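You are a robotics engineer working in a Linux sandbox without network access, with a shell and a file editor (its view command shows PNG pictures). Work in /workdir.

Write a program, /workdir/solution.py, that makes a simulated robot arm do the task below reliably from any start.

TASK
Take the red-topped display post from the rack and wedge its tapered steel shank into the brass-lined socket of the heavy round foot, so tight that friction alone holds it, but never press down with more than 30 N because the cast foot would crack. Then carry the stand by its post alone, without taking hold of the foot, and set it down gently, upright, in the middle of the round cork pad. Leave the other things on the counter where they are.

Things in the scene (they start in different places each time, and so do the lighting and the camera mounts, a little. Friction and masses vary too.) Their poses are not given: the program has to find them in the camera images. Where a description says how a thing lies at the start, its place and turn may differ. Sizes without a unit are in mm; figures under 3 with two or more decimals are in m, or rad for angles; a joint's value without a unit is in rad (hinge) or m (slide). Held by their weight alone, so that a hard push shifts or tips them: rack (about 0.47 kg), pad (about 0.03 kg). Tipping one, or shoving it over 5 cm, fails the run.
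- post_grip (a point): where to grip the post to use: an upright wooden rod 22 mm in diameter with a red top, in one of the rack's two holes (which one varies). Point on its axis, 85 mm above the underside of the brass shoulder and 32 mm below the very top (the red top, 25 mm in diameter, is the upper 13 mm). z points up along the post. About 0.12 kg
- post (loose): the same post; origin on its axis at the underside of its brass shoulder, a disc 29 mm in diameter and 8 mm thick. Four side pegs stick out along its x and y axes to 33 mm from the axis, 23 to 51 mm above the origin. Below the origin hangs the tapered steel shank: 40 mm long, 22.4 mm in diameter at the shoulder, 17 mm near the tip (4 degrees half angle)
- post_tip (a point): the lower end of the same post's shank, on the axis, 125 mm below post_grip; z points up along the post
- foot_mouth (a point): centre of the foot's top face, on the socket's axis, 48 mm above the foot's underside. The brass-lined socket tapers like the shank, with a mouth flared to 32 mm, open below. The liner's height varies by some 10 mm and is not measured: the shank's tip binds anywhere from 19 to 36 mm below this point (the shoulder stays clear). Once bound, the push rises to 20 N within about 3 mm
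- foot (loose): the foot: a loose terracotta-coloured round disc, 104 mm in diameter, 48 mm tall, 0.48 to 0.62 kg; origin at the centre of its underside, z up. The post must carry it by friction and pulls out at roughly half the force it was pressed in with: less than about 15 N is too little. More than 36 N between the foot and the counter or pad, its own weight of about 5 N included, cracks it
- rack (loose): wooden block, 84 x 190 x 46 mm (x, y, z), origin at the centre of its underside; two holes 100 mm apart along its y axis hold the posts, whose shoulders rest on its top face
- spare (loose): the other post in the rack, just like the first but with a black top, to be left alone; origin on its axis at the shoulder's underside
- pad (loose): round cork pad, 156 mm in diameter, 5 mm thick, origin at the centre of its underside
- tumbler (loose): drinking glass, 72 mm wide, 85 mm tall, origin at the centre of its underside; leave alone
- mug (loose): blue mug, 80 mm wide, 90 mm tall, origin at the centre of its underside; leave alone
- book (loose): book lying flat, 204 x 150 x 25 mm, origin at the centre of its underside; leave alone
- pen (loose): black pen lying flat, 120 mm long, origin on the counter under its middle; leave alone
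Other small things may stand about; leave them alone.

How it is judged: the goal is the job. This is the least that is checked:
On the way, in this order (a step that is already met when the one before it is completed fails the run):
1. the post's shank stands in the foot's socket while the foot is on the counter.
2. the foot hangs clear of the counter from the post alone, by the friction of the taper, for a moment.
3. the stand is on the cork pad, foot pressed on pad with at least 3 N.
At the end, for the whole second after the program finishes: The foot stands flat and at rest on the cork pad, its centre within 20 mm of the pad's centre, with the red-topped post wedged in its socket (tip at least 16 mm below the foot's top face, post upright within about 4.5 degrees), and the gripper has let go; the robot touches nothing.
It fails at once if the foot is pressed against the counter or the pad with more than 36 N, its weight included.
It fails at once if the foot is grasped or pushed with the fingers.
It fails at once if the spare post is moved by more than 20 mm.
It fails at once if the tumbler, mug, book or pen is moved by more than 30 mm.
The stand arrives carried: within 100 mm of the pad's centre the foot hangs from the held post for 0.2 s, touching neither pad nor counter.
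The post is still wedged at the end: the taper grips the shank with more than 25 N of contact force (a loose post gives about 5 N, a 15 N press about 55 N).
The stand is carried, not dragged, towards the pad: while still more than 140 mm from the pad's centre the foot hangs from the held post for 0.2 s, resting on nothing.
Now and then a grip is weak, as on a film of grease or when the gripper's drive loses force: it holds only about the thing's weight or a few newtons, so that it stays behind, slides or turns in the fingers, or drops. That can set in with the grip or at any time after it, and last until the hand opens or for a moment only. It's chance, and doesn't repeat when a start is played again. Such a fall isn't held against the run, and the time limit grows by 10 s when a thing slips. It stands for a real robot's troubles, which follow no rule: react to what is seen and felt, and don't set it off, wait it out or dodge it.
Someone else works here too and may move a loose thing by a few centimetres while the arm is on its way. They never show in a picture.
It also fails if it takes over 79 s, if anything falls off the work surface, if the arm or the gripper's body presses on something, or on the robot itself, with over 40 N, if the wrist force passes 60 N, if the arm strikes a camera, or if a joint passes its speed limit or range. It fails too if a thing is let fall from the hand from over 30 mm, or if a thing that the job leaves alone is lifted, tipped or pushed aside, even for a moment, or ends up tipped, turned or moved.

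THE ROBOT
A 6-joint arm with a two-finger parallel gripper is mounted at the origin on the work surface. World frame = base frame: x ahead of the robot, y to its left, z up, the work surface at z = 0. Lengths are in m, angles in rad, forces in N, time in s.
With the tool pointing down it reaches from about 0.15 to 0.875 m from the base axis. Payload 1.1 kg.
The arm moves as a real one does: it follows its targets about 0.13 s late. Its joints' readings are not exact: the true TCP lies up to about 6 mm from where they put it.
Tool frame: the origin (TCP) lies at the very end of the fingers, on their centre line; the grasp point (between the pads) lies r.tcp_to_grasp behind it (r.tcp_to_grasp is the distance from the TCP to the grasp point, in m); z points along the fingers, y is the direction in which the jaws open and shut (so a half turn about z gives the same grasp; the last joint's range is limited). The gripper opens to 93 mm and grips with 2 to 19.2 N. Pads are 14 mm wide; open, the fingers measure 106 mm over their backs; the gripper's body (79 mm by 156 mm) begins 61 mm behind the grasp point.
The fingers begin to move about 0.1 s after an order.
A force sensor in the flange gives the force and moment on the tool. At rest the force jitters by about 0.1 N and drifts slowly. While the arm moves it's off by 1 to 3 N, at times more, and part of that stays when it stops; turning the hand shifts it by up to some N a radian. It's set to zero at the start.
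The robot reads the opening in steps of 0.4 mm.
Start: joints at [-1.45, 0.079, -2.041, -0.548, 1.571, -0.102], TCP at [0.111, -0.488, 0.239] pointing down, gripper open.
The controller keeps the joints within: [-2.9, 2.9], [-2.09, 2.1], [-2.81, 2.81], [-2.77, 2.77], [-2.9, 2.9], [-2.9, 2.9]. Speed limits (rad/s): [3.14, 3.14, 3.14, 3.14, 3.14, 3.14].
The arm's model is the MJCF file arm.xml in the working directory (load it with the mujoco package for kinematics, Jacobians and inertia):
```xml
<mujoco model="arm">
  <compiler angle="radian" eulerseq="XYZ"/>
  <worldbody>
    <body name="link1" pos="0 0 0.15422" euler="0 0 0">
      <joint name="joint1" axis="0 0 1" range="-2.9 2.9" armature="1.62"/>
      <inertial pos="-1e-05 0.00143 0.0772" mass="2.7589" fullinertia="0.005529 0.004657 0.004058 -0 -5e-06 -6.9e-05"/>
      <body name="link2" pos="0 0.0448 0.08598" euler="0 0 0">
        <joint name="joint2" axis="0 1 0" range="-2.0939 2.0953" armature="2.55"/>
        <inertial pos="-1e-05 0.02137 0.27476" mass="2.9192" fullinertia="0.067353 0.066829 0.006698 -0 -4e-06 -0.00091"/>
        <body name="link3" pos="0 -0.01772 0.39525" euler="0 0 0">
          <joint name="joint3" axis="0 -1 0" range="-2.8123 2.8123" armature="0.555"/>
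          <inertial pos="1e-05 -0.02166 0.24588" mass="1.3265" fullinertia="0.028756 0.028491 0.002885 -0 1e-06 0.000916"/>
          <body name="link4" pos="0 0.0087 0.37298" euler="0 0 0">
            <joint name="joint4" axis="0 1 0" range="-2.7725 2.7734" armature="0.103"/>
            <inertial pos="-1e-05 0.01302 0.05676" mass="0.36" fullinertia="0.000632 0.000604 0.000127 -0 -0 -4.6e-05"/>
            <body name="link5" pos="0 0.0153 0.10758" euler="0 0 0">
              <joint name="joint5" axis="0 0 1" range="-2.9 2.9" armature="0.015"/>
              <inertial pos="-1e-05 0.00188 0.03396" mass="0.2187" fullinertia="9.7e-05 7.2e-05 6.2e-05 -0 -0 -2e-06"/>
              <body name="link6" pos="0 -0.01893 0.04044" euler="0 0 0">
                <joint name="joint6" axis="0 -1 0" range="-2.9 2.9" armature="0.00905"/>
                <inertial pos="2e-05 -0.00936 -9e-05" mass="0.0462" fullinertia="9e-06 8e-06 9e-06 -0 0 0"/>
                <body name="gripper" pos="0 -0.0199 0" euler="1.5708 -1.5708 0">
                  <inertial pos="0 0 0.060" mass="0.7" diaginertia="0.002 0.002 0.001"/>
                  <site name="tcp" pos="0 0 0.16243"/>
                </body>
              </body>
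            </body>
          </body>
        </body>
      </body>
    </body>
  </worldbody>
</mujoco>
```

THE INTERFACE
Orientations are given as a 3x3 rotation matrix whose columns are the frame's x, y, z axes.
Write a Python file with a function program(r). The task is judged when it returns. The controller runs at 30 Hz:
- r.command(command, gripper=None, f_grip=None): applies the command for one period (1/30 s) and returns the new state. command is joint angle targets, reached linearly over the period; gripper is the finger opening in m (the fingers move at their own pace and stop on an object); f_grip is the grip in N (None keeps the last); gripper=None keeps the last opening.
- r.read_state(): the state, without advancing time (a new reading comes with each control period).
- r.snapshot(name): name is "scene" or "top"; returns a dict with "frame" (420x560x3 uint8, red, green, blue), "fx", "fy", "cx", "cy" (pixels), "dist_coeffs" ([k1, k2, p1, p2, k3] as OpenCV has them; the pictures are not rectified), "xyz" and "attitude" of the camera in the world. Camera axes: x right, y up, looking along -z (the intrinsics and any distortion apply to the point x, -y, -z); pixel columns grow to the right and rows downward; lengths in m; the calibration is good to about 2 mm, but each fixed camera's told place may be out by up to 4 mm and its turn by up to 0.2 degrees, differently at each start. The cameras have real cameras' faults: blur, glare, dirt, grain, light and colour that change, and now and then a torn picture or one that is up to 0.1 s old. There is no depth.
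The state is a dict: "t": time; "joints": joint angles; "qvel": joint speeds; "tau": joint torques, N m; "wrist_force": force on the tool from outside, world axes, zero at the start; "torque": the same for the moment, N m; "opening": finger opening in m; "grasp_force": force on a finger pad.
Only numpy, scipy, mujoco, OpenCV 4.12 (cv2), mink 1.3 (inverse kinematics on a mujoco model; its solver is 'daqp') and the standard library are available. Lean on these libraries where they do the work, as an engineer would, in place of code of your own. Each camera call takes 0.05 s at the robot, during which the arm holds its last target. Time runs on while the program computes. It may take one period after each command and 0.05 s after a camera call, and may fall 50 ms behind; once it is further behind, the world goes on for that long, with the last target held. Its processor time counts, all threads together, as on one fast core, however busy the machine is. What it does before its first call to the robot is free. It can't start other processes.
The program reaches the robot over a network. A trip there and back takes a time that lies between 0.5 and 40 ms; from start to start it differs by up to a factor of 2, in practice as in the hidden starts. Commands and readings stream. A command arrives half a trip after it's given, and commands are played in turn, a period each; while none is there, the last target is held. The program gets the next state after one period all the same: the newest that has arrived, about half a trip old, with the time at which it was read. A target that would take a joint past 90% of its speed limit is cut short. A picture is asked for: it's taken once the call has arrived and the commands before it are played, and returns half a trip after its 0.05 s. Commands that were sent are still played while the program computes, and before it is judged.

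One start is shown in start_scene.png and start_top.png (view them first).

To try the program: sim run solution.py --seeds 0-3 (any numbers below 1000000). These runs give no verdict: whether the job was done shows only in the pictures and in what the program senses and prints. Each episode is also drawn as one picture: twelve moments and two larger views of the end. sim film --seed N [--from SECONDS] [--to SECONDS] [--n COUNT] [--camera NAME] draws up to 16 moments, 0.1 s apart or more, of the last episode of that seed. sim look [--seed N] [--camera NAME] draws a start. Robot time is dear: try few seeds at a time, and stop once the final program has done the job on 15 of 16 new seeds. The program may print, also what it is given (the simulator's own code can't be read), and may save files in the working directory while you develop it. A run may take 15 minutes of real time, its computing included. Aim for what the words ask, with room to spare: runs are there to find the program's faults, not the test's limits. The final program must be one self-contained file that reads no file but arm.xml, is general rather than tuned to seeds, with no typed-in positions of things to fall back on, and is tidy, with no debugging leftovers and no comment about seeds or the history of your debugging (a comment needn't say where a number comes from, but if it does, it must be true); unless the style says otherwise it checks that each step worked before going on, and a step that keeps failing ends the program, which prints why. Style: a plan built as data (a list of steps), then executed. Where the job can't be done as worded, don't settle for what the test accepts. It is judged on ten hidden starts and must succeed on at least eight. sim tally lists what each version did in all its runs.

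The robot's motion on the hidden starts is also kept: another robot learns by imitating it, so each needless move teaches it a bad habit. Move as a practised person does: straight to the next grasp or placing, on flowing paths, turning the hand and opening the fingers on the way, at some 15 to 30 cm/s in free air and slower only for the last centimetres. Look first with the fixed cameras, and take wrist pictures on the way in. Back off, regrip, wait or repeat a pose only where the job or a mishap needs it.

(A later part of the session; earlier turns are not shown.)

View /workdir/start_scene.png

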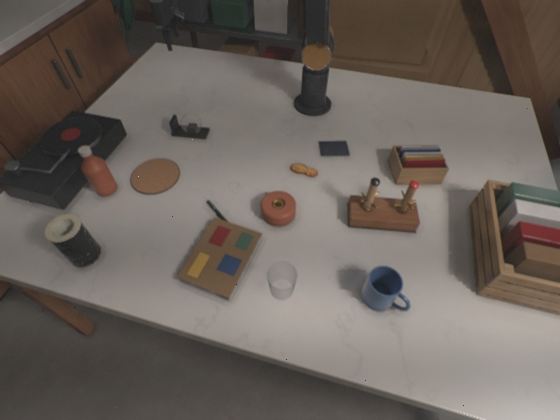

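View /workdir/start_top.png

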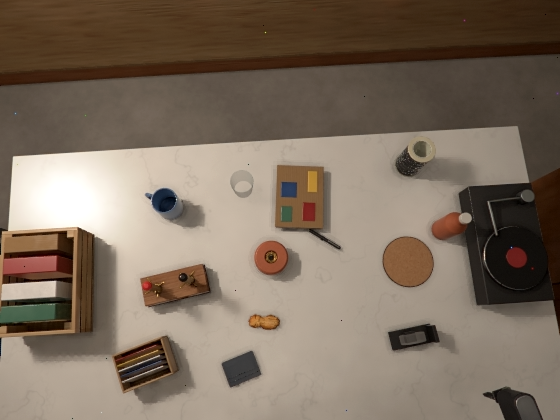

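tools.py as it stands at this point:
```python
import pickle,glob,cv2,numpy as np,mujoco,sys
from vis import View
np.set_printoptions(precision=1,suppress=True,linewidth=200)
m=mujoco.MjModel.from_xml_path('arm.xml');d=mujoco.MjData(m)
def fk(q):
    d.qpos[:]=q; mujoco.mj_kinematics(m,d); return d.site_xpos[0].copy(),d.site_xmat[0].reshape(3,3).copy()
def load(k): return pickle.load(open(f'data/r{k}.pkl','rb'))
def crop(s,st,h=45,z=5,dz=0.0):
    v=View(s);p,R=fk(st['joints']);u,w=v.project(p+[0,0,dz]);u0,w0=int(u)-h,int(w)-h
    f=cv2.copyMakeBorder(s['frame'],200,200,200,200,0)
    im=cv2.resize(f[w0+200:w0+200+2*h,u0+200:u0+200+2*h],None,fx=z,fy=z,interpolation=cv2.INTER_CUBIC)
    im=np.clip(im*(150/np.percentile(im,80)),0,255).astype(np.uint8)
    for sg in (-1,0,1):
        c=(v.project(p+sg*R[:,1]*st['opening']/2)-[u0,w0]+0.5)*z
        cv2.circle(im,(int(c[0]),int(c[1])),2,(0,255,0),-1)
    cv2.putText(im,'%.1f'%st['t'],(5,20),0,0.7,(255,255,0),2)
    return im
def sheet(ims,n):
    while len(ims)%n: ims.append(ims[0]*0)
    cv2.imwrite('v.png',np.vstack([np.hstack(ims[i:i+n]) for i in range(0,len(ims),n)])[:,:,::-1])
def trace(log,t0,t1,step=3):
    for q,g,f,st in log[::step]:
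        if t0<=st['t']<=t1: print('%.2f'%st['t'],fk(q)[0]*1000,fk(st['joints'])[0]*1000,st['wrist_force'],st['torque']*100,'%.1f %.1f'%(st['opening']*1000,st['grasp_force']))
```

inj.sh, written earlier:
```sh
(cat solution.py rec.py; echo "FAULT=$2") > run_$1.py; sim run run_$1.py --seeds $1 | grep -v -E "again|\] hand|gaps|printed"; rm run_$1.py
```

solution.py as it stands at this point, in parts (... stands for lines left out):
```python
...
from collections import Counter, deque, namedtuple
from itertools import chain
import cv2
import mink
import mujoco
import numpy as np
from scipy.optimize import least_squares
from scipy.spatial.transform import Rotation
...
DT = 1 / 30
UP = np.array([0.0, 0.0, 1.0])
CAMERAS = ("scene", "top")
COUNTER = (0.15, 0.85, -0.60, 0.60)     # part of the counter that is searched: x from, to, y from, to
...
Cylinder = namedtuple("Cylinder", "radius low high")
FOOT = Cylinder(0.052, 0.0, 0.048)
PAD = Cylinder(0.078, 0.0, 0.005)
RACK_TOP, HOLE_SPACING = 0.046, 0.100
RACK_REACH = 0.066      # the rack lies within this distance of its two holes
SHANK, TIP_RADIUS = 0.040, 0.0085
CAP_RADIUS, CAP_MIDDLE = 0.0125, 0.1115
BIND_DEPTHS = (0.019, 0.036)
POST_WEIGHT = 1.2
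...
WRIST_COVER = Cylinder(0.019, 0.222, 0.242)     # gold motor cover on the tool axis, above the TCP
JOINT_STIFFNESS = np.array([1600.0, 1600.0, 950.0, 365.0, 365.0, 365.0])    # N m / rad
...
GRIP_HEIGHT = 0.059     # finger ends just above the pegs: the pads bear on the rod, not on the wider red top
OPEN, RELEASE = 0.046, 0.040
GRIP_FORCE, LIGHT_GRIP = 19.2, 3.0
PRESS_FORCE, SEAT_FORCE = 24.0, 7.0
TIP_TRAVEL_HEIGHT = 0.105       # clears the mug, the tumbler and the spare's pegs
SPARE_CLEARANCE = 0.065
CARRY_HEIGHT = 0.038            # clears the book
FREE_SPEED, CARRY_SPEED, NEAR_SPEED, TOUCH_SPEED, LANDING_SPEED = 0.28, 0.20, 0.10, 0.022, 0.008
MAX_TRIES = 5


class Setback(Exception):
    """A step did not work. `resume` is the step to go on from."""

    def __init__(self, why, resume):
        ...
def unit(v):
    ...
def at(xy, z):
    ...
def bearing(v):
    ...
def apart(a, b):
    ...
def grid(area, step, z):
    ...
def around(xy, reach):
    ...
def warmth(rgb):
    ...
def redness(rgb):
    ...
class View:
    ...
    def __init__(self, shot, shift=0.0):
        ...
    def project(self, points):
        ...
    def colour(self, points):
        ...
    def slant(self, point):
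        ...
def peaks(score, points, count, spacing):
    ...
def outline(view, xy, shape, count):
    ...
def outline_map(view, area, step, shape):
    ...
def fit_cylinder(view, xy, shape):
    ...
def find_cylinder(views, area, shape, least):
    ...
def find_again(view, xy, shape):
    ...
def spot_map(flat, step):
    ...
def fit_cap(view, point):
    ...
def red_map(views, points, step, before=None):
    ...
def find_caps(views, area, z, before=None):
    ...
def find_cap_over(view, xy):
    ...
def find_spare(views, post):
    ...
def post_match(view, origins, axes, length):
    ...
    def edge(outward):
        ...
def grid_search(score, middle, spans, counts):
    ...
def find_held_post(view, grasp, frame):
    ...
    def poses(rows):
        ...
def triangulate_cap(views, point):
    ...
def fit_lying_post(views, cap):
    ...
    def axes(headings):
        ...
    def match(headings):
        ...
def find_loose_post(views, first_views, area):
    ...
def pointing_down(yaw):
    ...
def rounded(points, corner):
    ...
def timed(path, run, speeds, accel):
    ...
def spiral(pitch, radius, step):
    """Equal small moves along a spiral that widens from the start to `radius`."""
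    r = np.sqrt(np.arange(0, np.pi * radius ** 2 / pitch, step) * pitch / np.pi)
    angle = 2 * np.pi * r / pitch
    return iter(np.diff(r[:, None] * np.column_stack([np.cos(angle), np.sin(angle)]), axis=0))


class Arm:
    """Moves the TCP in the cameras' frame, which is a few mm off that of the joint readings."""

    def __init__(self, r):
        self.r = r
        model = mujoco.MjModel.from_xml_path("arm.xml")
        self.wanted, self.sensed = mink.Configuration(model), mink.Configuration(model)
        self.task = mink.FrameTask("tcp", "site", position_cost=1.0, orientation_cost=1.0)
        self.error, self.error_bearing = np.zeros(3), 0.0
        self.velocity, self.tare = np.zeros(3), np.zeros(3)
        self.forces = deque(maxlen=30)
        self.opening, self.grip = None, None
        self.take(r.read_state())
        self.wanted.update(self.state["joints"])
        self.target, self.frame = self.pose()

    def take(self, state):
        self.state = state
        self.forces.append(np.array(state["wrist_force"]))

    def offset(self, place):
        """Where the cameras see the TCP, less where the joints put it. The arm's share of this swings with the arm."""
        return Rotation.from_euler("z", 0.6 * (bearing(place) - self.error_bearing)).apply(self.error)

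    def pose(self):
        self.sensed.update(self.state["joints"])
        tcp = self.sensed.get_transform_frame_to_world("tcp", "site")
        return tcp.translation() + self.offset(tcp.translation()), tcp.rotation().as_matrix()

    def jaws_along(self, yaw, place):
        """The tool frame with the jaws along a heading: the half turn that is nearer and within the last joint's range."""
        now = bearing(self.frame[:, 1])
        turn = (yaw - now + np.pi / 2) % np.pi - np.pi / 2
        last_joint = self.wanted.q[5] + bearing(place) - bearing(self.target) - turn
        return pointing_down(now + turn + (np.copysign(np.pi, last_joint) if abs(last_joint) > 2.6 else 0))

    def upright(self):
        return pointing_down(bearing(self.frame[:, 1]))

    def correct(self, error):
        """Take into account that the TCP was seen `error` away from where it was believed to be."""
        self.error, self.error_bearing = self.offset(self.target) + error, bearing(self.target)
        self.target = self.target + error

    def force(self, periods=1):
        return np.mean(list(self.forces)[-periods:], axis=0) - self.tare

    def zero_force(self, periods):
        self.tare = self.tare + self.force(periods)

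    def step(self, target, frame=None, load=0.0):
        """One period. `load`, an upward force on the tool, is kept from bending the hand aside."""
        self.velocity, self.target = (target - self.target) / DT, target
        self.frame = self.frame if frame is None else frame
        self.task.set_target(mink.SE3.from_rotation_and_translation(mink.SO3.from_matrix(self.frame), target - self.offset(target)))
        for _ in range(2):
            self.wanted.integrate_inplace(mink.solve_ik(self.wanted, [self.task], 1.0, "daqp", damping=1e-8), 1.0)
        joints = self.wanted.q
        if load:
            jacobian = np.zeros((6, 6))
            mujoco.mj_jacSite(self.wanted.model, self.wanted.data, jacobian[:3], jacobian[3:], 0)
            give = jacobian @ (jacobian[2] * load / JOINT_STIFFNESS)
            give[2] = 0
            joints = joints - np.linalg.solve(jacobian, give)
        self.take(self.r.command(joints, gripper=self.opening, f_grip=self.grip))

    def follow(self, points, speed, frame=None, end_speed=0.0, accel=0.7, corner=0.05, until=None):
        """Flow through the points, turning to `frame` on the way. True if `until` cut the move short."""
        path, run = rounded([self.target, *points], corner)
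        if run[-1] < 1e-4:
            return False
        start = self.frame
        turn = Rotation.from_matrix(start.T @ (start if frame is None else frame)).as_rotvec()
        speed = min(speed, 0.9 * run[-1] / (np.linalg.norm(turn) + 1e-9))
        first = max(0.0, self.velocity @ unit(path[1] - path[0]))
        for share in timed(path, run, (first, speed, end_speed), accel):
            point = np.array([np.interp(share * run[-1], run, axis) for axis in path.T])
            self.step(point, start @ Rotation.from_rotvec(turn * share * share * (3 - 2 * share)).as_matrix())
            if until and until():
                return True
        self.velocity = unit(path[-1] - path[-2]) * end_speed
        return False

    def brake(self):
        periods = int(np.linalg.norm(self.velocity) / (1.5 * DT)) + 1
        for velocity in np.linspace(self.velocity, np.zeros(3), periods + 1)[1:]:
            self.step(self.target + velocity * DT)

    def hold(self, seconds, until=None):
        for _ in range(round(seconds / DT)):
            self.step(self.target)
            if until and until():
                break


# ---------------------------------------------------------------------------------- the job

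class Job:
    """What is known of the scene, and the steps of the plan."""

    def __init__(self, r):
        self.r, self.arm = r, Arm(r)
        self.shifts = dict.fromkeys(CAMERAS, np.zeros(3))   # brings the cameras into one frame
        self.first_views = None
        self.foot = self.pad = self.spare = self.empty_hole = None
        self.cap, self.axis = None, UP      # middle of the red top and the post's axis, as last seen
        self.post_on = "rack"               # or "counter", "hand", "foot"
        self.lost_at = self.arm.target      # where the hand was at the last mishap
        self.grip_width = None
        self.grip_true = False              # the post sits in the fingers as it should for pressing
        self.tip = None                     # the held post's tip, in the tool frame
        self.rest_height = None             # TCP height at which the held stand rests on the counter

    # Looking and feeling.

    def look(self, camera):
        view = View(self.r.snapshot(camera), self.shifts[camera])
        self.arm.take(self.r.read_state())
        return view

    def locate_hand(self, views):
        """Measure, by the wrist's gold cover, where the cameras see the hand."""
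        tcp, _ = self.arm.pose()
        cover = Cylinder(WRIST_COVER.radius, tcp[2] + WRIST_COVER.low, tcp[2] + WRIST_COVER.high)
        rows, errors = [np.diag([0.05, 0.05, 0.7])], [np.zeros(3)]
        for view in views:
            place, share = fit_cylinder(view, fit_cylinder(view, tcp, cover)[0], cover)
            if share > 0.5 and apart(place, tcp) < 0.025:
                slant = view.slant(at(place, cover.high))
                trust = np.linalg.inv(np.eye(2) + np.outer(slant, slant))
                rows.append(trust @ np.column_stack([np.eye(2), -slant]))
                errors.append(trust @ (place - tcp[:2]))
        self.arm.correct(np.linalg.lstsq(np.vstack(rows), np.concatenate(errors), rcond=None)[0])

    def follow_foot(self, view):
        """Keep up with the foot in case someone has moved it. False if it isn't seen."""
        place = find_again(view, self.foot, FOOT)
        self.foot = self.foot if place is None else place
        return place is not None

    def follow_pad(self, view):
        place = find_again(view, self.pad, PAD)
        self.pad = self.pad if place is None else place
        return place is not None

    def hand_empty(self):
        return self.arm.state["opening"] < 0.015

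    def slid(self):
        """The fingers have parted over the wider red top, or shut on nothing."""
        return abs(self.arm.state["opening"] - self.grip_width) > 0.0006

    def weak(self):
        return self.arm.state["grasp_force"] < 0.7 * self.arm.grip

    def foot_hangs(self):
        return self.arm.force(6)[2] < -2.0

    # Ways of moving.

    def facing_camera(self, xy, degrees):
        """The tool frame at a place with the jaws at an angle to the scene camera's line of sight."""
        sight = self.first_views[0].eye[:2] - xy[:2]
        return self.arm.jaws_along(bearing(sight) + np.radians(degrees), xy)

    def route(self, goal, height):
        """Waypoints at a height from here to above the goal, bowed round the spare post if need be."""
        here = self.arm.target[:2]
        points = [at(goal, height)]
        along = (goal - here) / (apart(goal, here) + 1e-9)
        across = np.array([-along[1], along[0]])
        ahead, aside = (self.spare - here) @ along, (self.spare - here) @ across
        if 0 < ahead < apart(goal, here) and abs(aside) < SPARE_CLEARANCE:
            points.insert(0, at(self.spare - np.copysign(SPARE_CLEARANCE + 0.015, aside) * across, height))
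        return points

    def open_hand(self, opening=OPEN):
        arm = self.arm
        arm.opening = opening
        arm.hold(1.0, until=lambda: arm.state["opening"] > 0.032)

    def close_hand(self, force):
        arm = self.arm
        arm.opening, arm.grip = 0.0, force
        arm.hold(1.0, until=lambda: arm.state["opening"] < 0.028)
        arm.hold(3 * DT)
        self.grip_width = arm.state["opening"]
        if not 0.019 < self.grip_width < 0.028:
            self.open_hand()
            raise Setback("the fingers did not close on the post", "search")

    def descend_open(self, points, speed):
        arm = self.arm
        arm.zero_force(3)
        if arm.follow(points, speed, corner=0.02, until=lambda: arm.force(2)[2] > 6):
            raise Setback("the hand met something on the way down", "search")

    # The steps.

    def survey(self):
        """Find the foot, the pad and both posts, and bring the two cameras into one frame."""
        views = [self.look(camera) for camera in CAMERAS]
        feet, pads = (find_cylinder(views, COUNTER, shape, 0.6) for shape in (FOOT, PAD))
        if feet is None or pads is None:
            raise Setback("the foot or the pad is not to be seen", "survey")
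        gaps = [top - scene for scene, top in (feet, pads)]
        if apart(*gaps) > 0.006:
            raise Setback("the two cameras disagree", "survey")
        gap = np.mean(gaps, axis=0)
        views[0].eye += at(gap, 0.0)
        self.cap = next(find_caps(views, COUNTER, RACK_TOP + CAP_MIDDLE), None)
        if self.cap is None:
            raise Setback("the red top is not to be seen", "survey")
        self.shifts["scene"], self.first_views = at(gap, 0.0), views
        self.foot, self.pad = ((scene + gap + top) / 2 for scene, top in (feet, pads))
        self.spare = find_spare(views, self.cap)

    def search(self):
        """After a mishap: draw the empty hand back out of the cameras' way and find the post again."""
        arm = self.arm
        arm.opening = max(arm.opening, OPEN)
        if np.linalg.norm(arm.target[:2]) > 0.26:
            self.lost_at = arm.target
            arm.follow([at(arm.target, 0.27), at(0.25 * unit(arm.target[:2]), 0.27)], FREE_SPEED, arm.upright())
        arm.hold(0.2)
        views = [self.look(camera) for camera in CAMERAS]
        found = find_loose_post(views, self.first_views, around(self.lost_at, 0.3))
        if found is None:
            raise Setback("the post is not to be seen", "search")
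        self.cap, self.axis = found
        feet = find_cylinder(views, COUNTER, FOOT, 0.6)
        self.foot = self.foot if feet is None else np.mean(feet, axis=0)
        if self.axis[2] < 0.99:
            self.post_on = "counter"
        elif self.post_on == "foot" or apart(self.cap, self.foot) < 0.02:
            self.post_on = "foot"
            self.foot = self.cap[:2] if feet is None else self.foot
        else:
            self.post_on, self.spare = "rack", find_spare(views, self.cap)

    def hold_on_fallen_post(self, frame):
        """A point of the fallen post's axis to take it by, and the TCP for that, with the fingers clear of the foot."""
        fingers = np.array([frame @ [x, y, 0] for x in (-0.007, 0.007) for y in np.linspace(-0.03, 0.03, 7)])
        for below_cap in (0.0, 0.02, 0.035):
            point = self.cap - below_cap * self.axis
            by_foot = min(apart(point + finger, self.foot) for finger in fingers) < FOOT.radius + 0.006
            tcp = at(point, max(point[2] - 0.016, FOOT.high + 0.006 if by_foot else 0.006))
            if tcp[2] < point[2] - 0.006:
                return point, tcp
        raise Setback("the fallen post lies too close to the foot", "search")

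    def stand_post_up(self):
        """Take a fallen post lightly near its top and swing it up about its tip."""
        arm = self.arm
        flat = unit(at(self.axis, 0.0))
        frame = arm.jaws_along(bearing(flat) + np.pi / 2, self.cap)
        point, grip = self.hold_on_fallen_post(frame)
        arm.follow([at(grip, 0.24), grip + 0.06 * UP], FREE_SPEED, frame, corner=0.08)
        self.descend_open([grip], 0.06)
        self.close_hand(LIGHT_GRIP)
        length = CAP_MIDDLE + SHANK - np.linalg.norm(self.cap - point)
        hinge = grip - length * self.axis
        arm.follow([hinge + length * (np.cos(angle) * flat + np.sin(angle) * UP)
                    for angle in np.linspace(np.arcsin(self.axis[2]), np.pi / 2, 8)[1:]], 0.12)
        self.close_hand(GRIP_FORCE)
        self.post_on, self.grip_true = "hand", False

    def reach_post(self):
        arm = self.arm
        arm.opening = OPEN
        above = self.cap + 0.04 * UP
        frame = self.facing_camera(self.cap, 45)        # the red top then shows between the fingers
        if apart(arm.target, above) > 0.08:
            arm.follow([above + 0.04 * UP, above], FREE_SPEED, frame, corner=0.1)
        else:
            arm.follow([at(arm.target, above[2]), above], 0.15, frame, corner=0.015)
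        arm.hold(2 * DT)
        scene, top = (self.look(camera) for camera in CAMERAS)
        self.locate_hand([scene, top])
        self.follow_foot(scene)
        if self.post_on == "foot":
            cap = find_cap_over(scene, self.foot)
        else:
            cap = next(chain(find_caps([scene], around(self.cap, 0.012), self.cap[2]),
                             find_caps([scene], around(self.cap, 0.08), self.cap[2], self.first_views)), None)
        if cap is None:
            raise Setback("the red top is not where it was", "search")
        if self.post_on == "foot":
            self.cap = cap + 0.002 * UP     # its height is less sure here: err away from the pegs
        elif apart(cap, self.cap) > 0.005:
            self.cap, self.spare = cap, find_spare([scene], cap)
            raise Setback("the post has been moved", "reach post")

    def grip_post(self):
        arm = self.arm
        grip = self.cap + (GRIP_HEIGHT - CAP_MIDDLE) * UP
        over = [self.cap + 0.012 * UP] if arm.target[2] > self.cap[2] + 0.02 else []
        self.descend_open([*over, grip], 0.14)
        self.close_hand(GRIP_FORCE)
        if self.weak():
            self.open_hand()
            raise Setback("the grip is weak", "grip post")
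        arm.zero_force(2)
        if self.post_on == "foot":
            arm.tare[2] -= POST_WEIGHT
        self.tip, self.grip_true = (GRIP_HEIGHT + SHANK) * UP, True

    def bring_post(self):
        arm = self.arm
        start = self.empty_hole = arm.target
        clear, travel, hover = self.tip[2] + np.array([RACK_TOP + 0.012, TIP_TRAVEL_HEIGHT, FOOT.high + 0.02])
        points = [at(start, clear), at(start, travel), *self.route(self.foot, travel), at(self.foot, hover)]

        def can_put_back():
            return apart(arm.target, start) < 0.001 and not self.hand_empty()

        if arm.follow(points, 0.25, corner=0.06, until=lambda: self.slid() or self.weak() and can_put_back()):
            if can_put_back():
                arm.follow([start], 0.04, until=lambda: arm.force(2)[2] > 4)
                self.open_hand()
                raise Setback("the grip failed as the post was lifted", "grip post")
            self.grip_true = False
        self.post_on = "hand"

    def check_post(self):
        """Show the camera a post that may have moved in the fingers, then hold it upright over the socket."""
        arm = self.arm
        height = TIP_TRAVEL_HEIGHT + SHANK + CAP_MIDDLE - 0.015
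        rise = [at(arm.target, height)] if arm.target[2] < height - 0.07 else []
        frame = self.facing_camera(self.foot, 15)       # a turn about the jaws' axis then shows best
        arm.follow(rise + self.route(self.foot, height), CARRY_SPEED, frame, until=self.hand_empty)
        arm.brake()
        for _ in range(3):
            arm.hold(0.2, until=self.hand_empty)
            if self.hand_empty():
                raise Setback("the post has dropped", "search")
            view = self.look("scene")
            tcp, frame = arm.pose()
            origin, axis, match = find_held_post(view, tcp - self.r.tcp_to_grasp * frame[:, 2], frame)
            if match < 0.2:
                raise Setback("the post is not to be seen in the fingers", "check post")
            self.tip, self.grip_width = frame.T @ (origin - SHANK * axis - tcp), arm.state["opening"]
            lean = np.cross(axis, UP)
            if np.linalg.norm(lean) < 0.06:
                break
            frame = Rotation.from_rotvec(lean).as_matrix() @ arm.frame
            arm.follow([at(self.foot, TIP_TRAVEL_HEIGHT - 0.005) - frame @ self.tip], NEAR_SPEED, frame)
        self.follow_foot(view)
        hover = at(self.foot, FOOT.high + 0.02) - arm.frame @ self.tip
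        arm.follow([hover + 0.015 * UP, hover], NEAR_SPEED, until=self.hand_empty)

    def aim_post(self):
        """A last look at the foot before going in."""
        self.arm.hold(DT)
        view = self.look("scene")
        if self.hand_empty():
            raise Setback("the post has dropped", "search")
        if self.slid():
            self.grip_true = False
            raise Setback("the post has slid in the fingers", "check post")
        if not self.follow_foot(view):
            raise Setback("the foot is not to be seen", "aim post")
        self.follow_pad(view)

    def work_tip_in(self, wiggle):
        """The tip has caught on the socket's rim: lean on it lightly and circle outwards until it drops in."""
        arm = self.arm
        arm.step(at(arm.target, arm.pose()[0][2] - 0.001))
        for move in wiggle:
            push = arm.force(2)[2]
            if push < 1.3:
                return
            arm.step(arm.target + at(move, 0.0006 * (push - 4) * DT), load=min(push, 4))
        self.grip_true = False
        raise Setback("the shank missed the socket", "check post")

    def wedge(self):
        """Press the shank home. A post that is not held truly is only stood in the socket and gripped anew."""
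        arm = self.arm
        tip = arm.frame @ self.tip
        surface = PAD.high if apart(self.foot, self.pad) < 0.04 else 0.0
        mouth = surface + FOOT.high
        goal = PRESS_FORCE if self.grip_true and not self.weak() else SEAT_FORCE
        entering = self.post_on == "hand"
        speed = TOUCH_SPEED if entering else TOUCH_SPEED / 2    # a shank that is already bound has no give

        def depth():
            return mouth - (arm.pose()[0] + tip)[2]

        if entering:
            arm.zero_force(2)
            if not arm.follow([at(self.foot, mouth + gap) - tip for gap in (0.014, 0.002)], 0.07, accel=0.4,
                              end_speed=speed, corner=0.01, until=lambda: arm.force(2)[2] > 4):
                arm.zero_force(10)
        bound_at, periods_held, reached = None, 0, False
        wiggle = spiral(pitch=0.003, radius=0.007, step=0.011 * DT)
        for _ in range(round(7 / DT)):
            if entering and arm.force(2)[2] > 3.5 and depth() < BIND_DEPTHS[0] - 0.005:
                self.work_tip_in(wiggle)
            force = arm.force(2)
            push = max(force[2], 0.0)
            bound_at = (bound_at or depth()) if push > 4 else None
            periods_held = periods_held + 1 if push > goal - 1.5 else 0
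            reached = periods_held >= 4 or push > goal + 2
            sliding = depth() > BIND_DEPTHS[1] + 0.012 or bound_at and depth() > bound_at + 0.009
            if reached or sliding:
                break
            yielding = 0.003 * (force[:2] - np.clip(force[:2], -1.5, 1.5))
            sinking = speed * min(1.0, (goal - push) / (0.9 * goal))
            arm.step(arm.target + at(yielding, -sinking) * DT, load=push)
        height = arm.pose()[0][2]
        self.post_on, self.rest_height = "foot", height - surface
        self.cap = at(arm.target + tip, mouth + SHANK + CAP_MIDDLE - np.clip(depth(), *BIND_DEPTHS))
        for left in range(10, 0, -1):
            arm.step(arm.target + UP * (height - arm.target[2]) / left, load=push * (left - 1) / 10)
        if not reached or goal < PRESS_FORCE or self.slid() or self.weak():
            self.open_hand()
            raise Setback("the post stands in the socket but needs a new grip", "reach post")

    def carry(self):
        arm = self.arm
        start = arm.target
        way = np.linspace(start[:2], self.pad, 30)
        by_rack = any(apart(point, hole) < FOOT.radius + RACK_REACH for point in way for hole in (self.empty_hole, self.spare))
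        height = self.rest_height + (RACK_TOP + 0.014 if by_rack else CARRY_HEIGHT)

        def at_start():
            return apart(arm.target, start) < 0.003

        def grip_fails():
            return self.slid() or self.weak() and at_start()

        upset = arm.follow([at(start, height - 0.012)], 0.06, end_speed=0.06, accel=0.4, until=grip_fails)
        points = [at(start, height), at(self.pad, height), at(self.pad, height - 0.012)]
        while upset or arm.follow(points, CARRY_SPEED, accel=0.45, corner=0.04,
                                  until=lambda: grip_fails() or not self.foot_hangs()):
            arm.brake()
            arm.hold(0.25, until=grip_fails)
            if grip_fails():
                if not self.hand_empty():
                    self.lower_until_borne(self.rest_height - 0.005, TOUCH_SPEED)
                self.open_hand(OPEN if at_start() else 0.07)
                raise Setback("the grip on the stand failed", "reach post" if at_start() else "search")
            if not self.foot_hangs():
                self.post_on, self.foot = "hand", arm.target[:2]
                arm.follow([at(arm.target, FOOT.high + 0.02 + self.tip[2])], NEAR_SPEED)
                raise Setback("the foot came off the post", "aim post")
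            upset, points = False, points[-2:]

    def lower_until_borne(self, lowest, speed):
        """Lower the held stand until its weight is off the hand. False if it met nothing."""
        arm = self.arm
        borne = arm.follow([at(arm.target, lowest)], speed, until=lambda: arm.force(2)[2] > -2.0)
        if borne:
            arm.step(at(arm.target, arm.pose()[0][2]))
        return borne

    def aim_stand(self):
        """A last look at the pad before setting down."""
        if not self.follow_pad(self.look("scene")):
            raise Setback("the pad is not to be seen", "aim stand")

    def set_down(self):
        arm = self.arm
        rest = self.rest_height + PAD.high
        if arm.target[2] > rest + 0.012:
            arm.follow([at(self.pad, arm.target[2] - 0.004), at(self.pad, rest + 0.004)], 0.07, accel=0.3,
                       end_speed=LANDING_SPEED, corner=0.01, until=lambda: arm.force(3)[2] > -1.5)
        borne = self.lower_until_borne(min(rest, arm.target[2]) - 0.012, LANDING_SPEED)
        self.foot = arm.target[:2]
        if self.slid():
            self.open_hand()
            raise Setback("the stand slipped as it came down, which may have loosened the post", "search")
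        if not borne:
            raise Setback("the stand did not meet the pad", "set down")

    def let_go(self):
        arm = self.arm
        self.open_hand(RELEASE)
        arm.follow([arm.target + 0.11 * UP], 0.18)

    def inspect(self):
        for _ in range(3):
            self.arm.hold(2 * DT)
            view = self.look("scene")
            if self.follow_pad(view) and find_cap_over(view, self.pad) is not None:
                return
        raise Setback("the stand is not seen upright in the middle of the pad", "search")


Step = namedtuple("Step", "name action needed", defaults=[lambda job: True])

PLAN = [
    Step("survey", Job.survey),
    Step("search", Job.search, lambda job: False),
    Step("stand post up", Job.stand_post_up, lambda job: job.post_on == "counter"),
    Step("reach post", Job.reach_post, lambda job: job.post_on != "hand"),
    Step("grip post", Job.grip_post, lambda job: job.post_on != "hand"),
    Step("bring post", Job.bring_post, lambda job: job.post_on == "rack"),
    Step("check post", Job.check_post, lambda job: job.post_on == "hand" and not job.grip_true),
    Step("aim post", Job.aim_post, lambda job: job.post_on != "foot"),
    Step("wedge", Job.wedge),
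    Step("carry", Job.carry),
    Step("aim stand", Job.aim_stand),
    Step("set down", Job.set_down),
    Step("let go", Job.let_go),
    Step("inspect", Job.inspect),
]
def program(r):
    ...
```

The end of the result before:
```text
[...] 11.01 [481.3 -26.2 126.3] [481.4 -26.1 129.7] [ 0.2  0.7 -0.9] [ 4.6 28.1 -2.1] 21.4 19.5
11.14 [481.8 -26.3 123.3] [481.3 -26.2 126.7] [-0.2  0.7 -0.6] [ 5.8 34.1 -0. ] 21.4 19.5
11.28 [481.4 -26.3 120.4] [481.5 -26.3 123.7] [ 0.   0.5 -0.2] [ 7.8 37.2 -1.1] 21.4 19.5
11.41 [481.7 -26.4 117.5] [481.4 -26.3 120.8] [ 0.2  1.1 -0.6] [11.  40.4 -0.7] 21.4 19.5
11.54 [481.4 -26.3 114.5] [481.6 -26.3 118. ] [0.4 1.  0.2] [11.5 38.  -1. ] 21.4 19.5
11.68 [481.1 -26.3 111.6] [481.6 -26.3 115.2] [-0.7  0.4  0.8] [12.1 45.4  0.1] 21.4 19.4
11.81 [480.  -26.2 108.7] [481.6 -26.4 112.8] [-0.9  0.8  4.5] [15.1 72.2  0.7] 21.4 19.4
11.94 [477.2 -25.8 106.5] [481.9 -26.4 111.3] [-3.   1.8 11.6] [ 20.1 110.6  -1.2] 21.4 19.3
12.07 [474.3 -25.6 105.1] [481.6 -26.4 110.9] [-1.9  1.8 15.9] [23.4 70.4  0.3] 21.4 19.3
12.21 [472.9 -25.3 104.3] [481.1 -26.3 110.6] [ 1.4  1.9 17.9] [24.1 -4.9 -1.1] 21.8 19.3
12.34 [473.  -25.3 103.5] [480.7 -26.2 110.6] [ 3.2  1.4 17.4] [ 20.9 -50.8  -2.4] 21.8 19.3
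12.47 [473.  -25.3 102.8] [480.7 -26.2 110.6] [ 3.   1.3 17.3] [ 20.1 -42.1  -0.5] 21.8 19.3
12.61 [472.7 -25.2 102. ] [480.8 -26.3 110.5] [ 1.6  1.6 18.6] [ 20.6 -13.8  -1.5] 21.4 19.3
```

```bash
cd /workdir; python - <<'E'
s=open('solution.py').read()
def rep(a,b):
    global s
    assert a in s,a
    s=s.replace(a,b)
rep('''        arm.step(at(arm.target, arm.pose()[0][2] - 0.001))
''','''        print("wedge: the tip has caught on the socket's rim, feeling for the way in")
        arm.step(at(arm.target, arm.pose()[0][2] - 0.001))
''')
rep('''needs a new grip", "reach post")
''','''needs a new grip", "reach post")
        print(f"wedge: pressed with {push:.0f} N, tip about {1000 * (mouth - height - tip[2]):.0f} mm deep")
''')
rep('''            if self.follow_pad(view) and find_cap_over(view, self.pad) is not None:
                return
''','''            if self.follow_pad(view) and find_cap_over(view, self.pad) is not None:
                return
''')
rep('''    def reach_post(self):
''','''    def reach_post(self):
        """Go to just above the upright post and check there where the hand and the post really are."""
''')
rep('''    def bring_post(self):
''','''    def bring_post(self):
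        """Draw the post out of the rack and take it to just above the socket."""
''')
rep('''    def carry(self):
''','''    def carry(self):
        """Lift the stand by its post and take it to just above the pad, feeling its weight all the way."""
''')
rep('''    def inspect(self):
''','''    def inspect(self):
        """The red top must be seen over the middle of the pad, at the height of an upright stand."""
''')
rep('''    Step("search", Job.search, lambda job: False),''','''    Step("search", Job.search, lambda job: False),      # only when a setback leads here''')
rep("FREE_SPEED, CARRY_SPEED, NEAR_SPEED, TOUCH_SPEED, LANDING_SPEED = 0.28, 0.20, 0.10, 0.022, 0.008","FREE_SPEED, POST_SPEED, CARRY_SPEED = 0.28, 0.25, 0.20\nNEAR_SPEED, TOUCH_SPEED, LANDING_SPEED = 0.10, 0.022, 0.008")
rep("arm.follow(points, 0.25, corner","arm.follow(points, POST_SPEED, corner")
open('solution.py','w').write(s)
E
sed -n 1,60p solution.py; awk 'length>122{print FILENAME":"FNR": "length}' solution.py; grep -n -i "print\|seed" solution.py; sim run solution.py --seeds 100-107
```

```text
"""Wedge the red-topped post into the foot, then carry the stand to the cork pad.

The job is the list PLAN at the end of the file. Every step checks its own result and, if
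that is bad, raises a Setback which names the step to go on from.
"""
from collections import Counter, deque, namedtuple
from itertools import chain

import cv2
import mink
import mujoco
import numpy as np
from scipy.optimize import least_squares
from scipy.spatial.transform import Rotation

cv2.setNumThreads(1)

DT = 1 / 30
UP = np.array([0.0, 0.0, 1.0])
CAMERAS = ("scene", "top")
COUNTER = (0.15, 0.85, -0.60, 0.60)     # part of the counter that is searched: x from, to, y from, to

# The things. Heights on the post count from the underside of its shoulder.
Cylinder = namedtuple("Cylinder", "radius low high")
FOOT = Cylinder(0.052, 0.0, 0.048)
PAD = Cylinder(0.078, 0.0, 0.005)
RACK_TOP, HOLE_SPACING = 0.046, 0.100
RACK_REACH = 0.066      # the rack lies within this distance of its two holes
SHANK, TIP_RADIUS = 0.040, 0.0085
CAP_RADIUS, CAP_MIDDLE = 0.0125, 0.1115
BIND_DEPTHS = (0.019, 0.036)
POST_WEIGHT = 1.2

# The robot.
WRIST_COVER = Cylinder(0.019, 0.222, 0.242)     # gold motor cover on the tool axis, above the TCP
JOINT_STIFFNESS = np.array([1600.0, 1600.0, 950.0, 365.0, 365.0, 365.0])    # N m / rad

# How the job is done.
GRIP_HEIGHT = 0.059     # finger ends just above the pegs: the pads bear on the rod, not on the wider red top
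OPEN, RELEASE = 0.046, 0.040
GRIP_FORCE, LIGHT_GRIP = 19.2, 3.0
PRESS_FORCE, SEAT_FORCE = 24.0, 7.0
TIP_TRAVEL_HEIGHT = 0.105       # clears the mug, the tumbler and the spare's pegs
SPARE_CLEARANCE = 0.065
CARRY_HEIGHT = 0.038            # clears the book
FREE_SPEED, POST_SPEED, CARRY_SPEED = 0.28, 0.25, 0.20
NEAR_SPEED, TOUCH_SPEED, LANDING_SPEED = 0.10, 0.022, 0.008
MAX_TRIES = 5


class Setback(Exception):
    """A step did not work. `resume` is the step to go on from."""

    def __init__(self, why, resume):
        super().__init__(why)
        self.resume = resume


def unit(v):
    return v / np.linalg.norm(v, axis=-1, keepdims=True)
solution.py:447: 123
solution.py:471: 132
solution.py:845: 127
786:        print("wedge: the tip has caught on the socket's rim, feeling for the way in")
838:        print(f"wedge: pressed with {push:.0f} N, tip about {1000 * (mouth - height - tip[2]):.0f} mm deep")
945:            print(f"{step.name}: {setback}")
947:                print(f"Giving up: '{step.name}' has failed {MAX_TRIES} times.")
950:    print("Done: the stand is on the pad.")
seed 100: ran (17.77 s, 0.21 s of it while the program computed)
  peaks (forces smoothed over 0.04 s; joint_speed as a share of its limit): {'wrist_N': 22.18, 'joint_speed': 0.28}
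  printed:
    wedge: pressed with 23 N, tip about 33 mm deep
    Done: the stand is on the pad.
seed 101: ran (18.49 s, 0.3 s of it while the program computed)
  peaks (forces smoothed over 0.04 s; joint_speed as a share of its limit): {'wrist_N': 23.18, 'joint_speed': 0.25}
  printed:
    wedge: pressed with 24 N, tip about 38 mm deep
    Done: the stand is on the pad.
seed 102: ran (18.44 s, 0.33 s of it while the program computed)
  peaks (forces smoothed over 0.04 s; joint_speed as a share of its limit): {'wrist_N': 22.27, 'joint_speed': 0.25}; upsets: ['foot was moved 26 mm at 7.5 s']
  printed:
    wedge: pressed with 23 N, tip about 35 mm deep
    Done: the stand is on the pad.
seed 103: ran (17.61 s, 0.34 s of it while the program computed)
  peaks (forces smoothed over 0.04 s; joint_speed as a share of its limit): {'wrist_N': 27.89, 'joint_speed': 0.25}; upsets: ['foot was moved 18 mm at 2.7 s']
  printed:
    wedge: pressed with 27 N, tip about 34 mm deep
    Done: the stand is on the pad.
seed 104: ran (18.52 s, 0.16 s of it while the program computed)
  peaks (forces smoothed over 0.04 s; joint_speed as a share of its limit): {'wrist_N': 22.99, 'joint_speed': 0.3}
  printed:
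    wedge: pressed with 23 N, tip about 35 mm deep
    Done: the stand is on the pad.
seed 105: ran (18.6 s, 0.31 s of it while the program computed)
  peaks (forces smoothed over 0.04 s; joint_speed as a share of its limit): {'wrist_N': 23.18, 'joint_speed': 0.27}; upsets: ['foot was moved 29 mm at 7.5 s']
  printed:
    wedge: pressed with 24 N, tip about 43 mm deep
    Done: the stand is on the pad.
seed 106: ran (17.83 s, 0.14 s of it while the program computed)
  peaks (forces smoothed over 0.04 s; joint_speed as a share of its limit): {'wrist_N': 21.77, 'joint_speed': 0.26}
  printed:
    wedge: pressed with 23 N, tip about 35 mm deep
    Done: the stand is on the pad.
seed 107: ran (18.07 s, 0.14 s of it while the program computed)
  peaks (forces smoothed over 0.04 s; joint_speed as a share of its limit): {'wrist_N': 22.0, 'joint_speed': 0.28}
  printed:
    wedge: pressed with 23 N, tip about 35 mm deep
    Done: the stand is on the pad.
seed 100 drawn, picture: /workdir/pics/film_40_100.png
seed 101 drawn, picture: /workdir/pics/film_40_101.png
seed 102 drawn, picture: /workdir/pics/film_40_102.png
seed 103 drawn, picture: /workdir/pics/film_40_103.png
seed 104 drawn, picture: /workdir/pics/film_40_104.png
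seed 105 drawn, picture: /workdir/pics/film_40_105.png
seed 106 drawn, picture: /workdir/pics/film_40_106.png
seed 107 drawn, picture: /workdir/pics/film_40_107.png
8 run
```

```bash
cd /workdir; sh inj.sh 103 "{}"; sh inj.sh 105 "{}"; python -c "
from tools import *
import os
for f in sorted(glob.glob('data/r*.pkl'),key=os.path.getmtime)[-2:]:
  log,sh=pickle.load(open(f,'rb'));print(f)
  t=sh[4][2]['t'];trace(log,t+1.0,t+4.8,3)
"; grep -n "^def \|^class " solution.py
```

```text
seed 103: ran (17.47 s, 0.16 s of it while the program computed)
  peaks (forces smoothed over 0.04 s; joint_speed as a share of its limit): {'wrist_N': 28.5, 'joint_speed': 0.25}; upsets: ['foot was moved 18 mm at 2.5 s']
    [4.20] err [-0.6  7.2 -0.8]
    [11.05] wedge: pressed with 28 N, tip about 34 mm deep
    [11.05] wedge max 29.9 depth 34.4 [-2.6  0.3]
    [14.79] down max 0.2 hung -6.2
    [15.93] let go max 3.6 pad force 0.0
    [15.99] foot-pad [-0.5  1.1]
    [15.99] Done: the stand is on the pad.
    log 44086
seed 103 drawn, picture: /workdir/pics/film_41_103.png
1 run
seed 105: ran (18.45 s, 0.15 s of it while the program computed)
  peaks (forces smoothed over 0.04 s; joint_speed as a share of its limit): {'wrist_N': 21.95, 'joint_speed': 0.27}; upsets: ['foot was moved 29 mm at 7.3 s']
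    [4.27] err [ 5.4  9.  -0.4]
    [11.80] wedge: pressed with 24 N, tip about 38 mm deep
    [11.80] wedge max 24.0 depth 38.4 [-0.3  0. ]
    [15.82] down max 1.7 hung -4.0
    [16.92] let go max 3.2 pad force 0.0
    [16.98] foot-pad [-2.3  1.7]
    [16.98] Done: the stand is on the pad.
    log 99216
seed 105 drawn, picture: /workdir/pics/film_42_105.png
1 run
data/r44086.pkl
8.98 [449.1  17.8 135.8] [449.2  17.7 139.2] [-0.2  0.8 -0.2] [ 1.3  1.7 -1. ] 21.8 19.1
9.08 [448.9  17.8 133.6] [448.9  17.8 136.7] [-0.2  1.4  0.1] [ 7.3 15.4 -1.7] 21.8 19.1
9.18 [448.9  17.8 131.4] [448.8  17.8 134.6] [-1.1  1.5 -1.4] [17.7 30.   0.1] 21.8 19.1
9.28 [449.1  17.8 129.2] [448.6  17.9 132.2] [-1.3  1.6 -0.8] [21.4 35.  -2.2] 21.8 19.1
9.38 [449.1  17.8 127. ] [448.7  17.9 130. ] [-2.2  1.9 -0.9] [22.8 42.8 -4. ] 21.8 19.1
9.48 [449.   17.8 124.8] [448.9  17.8 127.9] [-1.4  1.6 -0.9] [19.6 40.1 -2. ] 21.8 19.1
9.58 [449.   17.8 122.6] [448.9  17.8 125.8] [-2.4  1.8 -0.7] [21.9 42.4 -3.3] 21.8 19.1
9.68 [448.9  17.8 120.4] [449.   17.8 123.6] [-1.7  1.7  0.1] [19.  42.9 -1.4] 21.8 19.1
9.78 [448.7  17.9 118.2] [448.9  17.8 121.5] [-2.2  1.4  0.5] [19.9 42.4 -1.4] 21.8 19.1
9.88 [448.4  17.9 116. ] [448.9  17.8 119.4] [-1.8  1.1  0.7] [22.2 47.  -0.8] 21.8 19.0
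9.98 [448.   17.9 113.8] [448.9  17.8 117.5] [-2.1  1.5  3. ] [23.6 59.  -1.4] 21.8 19.0
10.08 [447.2  18.  111.8] [448.9  17.9 115.6] [-2.6  1.8  5.3] [22.3 71.5 -1.2] 21.8 19.0
10.18 [445.2  18.1 110.1] [449.2  17.8 114.5] [-5.7  1.7 13.1] [ 19.5 137.   -1.1] 21.8 18.8
10.28 [441.7  18.3 109.2] [449.2  17.7 114.2] [-5.8  1.5 17.6] [ 15.  134.2  -2. ] 21.8 18.7
10.38 [439.8  18.4 108.7] [448.6  17.8 114. ] [-0.8  2.4 16.5] [25.  23.7 -0.5] 21.8 18.7
10.48 [441.9  18.3 107.8] [447.8  18.  114.1] [ 5.   1.4 11.1] [  22.4 -122.8    2.4] 21.8 19.0
10.58 [443.3  18.3 106.6] [448.   17.9 114. ] [ 0.9  1.4 15.3] [ 13.1 -21.9   2.1] 21.8 18.8
10.68 [439.8  18.6 106. ] [448.9  17.7 113.4] [-5.8  1.5 26. ] [  8.6 137.8  -2.6] 21.8 18.6
10.78 [439.5  18.5 107.5] [448.6  17.7 113.2] [-3.4  1.7 26.8] [11.4 61.9 -1.3] 21.8 18.6
10.88 [442.2  18.4 109.7] [447.6  17.9 113.3] [ 5.7  1.6 12.8] [  13.8 -131.7   -0.7] 21.8 19.1
10.98 [444.7  18.2 111.9] [447.3  17.9 113.4] [4.8 0.9 9.7] [   7.  -111.7    0.9] 21.8 19.1
11.08 [446.5  18.  114.5] [447.3  17.9 113.4] [3.4 0.9 5.1] [  5.3 -83.8  -0.5] 21.8 19.2
11.18 [446.5  18.  119.4] [447.1  17.9 113.5] [ 2.3  0.6 -0.5] [  1.4 -56.5  -1.7] 21.8 19.3
11.28 [446.5  18.  125.4] [444.4  18.1 114.3] [-0.3  0.3 -7.6] [ 3.7  5.5 -0.6] 21.8 19.3
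11.38 [446.5  18.  131.4] [443.1  18.2 118.8] [-1.3  2.1 -7.5] [ 8.1  4.6 -3.2] 21.8 19.3
11.48 [446.5  18.  137.4] [444.3  18.1 126.2] [ 0.4  1.3 -7.9] [ 5.4 -3.3 -2.1] 21.8 19.3
11.58 [446.6  17.2 142.8] [445.4  18.1 133.4] [-0.6  1.9 -7.7] [ 7.3 -3.1 -2. ] 21.8 19.3
11.68 [447.7  12.1 147.1] [445.9  18.  139.7] [ 0.   1.  -7.8] [10.4 -0.9 -2.2] 21.8 19.3
11.78 [449.8   1.6 149.9] [446.8  15.3 144.7] [-0.5  1.4 -6.9] [18.5  2.9 -4.4] 21.8 19.3
11.88 [452.9 -13.4 151.2] [448.7   7.3 148.4] [ 0.1  1.6 -8.2] [18.7  1.6 -3.2] 21.8 19.3
11.98 [456.8 -32.2 151.3] [451.5  -5.9 150.9] [-0.7  2.3 -6.7] [17.3  2.6 -1.5] 21.8 19.3
12.08 [460.7 -51.5 151.3] [455.3 -23.  152.6] [ 0.5  0.7 -7.7] [ 9.3 -1.7 -0.8] 21.8 19.3
12.18 [464.7 -70.7 151.3] [459.1 -42.  152.7] [-0.3  2.  -7.1] [ 7.4  1.4 -3.8] 21.8 19.3
12.28 [468.7 -89.9 151.3] [462.9 -61.3 152.6] [-0.4  1.  -7.2] [ 5.8  0.4 -3.4] 21.8 19.3
12.38 [ 472.6 -109.2  151.3] [466.8 -80.6 152.5] [ 0.4  2.  -7.4] [ 5.5 -1.7 -1.3] 21.8 19.3
12.48 [ 476.6 -128.4  151.3] [470.8 -99.9 152.5] [ 1.   3.1 -7.3] [ 6.2 -0.2 -2.1] 21.8 19.3
12.58 [ 480.6 -147.7  151.3] [ 474.7 -119.1  152.5] [ 0.6  0.9 -7.4] [ 6.5  1.5 -3.7] 21.8 19.3
12.68 [ 484.6 -166.9  151.3] [ 478.7 -138.4  152.5] [ 1.6  1.7 -6.3] [ 5.6  0.1 -2.6] 21.8 19.3
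data/r99216.pkl
8.87 [473.8 106.9 142.8] [474.4 106.9 146.3] [-1.1  0.9  0. ] [-5.6 -2.3 -4. ] 21.8 19.6
8.97 [473.8 106.9 140.6] [474.2 106.9 144. ] [-0.6  1.  -0.6] [-4.4 -2.  -3.3] 21.8 19.6
9.07 [474.  106.9 138.4] [474.  106.9 141.7] [-0.9 -0.6 -0.9] [ 0.9 -3.7 -3.5] 21.8 19.6
9.17 [473.9 106.9 136.2] [474.1 106.9 139.4] [-1.1  0.1 -0.7] [-1.5 -4.  -5.4] 21.8 19.6
9.27 [474.  106.9 134. ] [474.  106.9 137.1] [-0.9 -0.2 -0.9] [ 0.1 -2.4 -3.9] 21.8 19.6
9.37 [473.9 106.9 131.8] [474.  106.9 134.9] [ 0.1  0.4 -0.6] [-1.3 -2.5 -2.9] 21.8 19.6
9.47 [473.9 106.9 129.6] [474.  106.9 132.7] [-0.1  1.1 -1. ] [-3.4 -6.4 -3. ] 21.8 19.6
9.57 [473.9 106.9 127.4] [474.3 106.9 130.8] [-0.5  0.5 -0.4] [ -5.3 -18.3  -3.5] 21.8 19.6
9.67 [474.  106.9 125.2] [474.3 106.9 128.6] [-0.2 -0.  -1.1] [ -8.3 -29.1  -5.3] 21.8 19.6
9.77 [473.7 106.9 123. ] [474.4 106.9 126.5] [ 0.2 -0.3  0.2] [ -8.3 -33.9  -4.3] 21.8 19.6
9.87 [473.7 106.9 120.8] [474.1 106.9 124.1] [-0.  -0.2 -0.1] [ -5.8 -32.4  -4.8] 21.8 19.6
9.97 [473.9 106.9 118.6] [473.9 106.8 121.8] [ 0.4  0.3 -0.4] [ -2.4 -31.6  -4.2] 21.8 19.6
10.07 [473.9 106.9 116.4] [474.  106.9 119.6] [ 0.7  0.  -0.4] [ -3.8 -33.1  -3.6] 21.8 19.6
10.17 [474.  106.9 114.2] [474.  106.8 117.4] [ 0.2 -0.2 -0.5] [ -5.1 -33.   -4.9] 21.8 19.6
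10.27 [473.7 106.9 112. ] [474.1 106.8 115.2] [-0.3  0.1  0.6] [ -7.6 -27.3  -5.4] 21.8 19.6
10.37 [473.4 106.8 109.8] [474.2 106.9 113.2] [-0.6 -0.2  1.9] [ -9.6 -20.5  -5. ] 21.8 19.6
10.47 [473.  106.8 107.7] [474.2 106.8 111.4] [-0.8 -0.2  3.9] [-12.2 -13.8  -4.4] 21.8 19.5
10.57 [471.6 106.6 105.9] [474.5 106.9 110.1] [-3.  -0.2 10.7] [-23.9  37.5  -6. ] 21.8 19.2
10.67 [469.3 106.4 104.8] [474.6 107.  109.6] [-4.2 -1.1 15.3] [-37.3  67.5  -5. ] 21.8 19.1
10.77 [468.  106.3 104.1] [474.4 107.  109.4] [-2.3 -0.9 17. ] [-27.   18.4  -3.2] 21.8 19.1
10.87 [467.7 106.2 103.6] [474.2 107.  109.3] [-0.1 -0.  17.3] [-13.6 -25.9  -4.3] 21.8 19.1
10.97 [467.5 106.2 103.1] [474.2 107.  109.3] [-0.1 -0.  18.3] [-14.3 -32.9  -3.6] 21.8 19.1
11.07 [467.4 106.2 102.7] [474.1 107.  109.2] [ 0.5 -0.1 18.1] [-10.9 -45.2  -3.1] 21.8 19.1
11.17 [467.5 106.2 102.2] [474.1 107.  109.2] [ 0.6 -0.1 18.2] [-11.6 -44.6  -3.7] 21.8 19.1
11.27 [467.5 106.2 101.8] [474.2 107.  109.2] [-0.4 -0.4 19.4] [-16.2 -24.8  -3. ] 21.8 19.0
11.37 [466.7 106.1 101.5] [474.3 107.  109. ] [-1.4 -0.5 22.1] [-24.    5.6  -2.1] 21.8 19.0
11.47 [466.3 106.1 101.5] [474.3 107.  109. ] [-1.3 -0.4 22.5] [-23.   -0.7  -2.7] 21.8 19.0
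11.57 [468.5 106.3 103.7] [474.2 107.  109. ] [-0.  -0.3 22.2] [-17.4 -24.8  -2.1] 21.8 19.0
11.67 [470.8 106.6 106. ] [474.2 107.  109. ] [ 0.1 -0.2 20.9] [-17.8 -25.   -2. ] 21.8 19.0
11.77 [473.  106.8 108.3] [474.2 107.  109. ] [-0.1 -0.3 15.1] [-16.3 -22.3  -1.7] 21.8 19.1
11.87 [473.8 106.9 111.4] [474.2 107.  109.1] [-0.5 -0.3  9.6] [-17.6 -12.   -3.1] 21.8 19.2
11.97 [473.8 106.9 117.1] [473.2 107.  109.1] [ 1.1  0.5 -1.3] [  1.8 -48.5  -4.5] 21.8 19.4
12.07 [473.8 106.9 123.1] [470.4 106.7 110.7] [-1.6  1.  -7.2] [ 3.   6.5 -5.2] 21.8 19.4
12.17 [473.8 106.9 129.1] [470.3 106.7 116.7] [-1.1  1.1 -7.8] [ 4.7 -0.6 -5.7] 21.8 19.4
12.27 [473.8 106.9 135. ] [472.  106.9 124.6] [-1.5 -0.2 -5.6] [ 3.3 -7.  -5.4] 21.8 19.4
12.37 [473.3 105.  140. ] [472.8 107.  131.6] [-0.5  0.4 -6.4] [ 1.5 -3.7 -2.5] 21.8 19.4
12.47 [471.4  98.2 143.9] [472.7 106.6 137.5] [-0.6  1.  -6.9] [16.  -4.9 -4.7] 21.8 19.4
12.57 [468.1  86.3 146.2] [472.4 101.9 142.7] [-1.4  0.9 -6.1] [14.1 -8.7 -3.5] 21.8 19.4
51:class Setback(Exception):
59:def unit(v):
63:def at(xy, z):
67:def bearing(v):
71:def apart(a, b):
78:def grid(area, step, z):
83:def around(xy, reach):
87:def warmth(rgb):
92:def redness(rgb):
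97:class View:
131:def peaks(score, points, count, spacing):
140:def outline(view, xy, shape, count):
148:def outline_map(view, area, step, shape):
163:def fit_cylinder(view, xy, shape):
182:def find_cylinder(views, area, shape, least):
195:def find_again(view, xy, shape):
203:def spot_map(flat, step):
211:def fit_cap(view, point):
226:def red_map(views, points, step, before=None):
234:def find_caps(views, area, z, before=None):
246:def find_cap_over(view, xy):
257:def find_spare(views, post):
272:def post_match(view, origins, axes, length):
295:def grid_search(score, middle, spans, counts):
306:def find_held_post(view, grasp, frame):
323:def triangulate_cap(views, point):
333:def fit_lying_post(views, cap):
347:def find_loose_post(views, first_views, area):
375:def pointing_down(yaw):
381:def rounded(points, corner):
397:def timed(path, run, speeds, accel):
410:def spiral(pitch, radius, step):
417:class Arm:
514:class Job:
933:def program(r):
```

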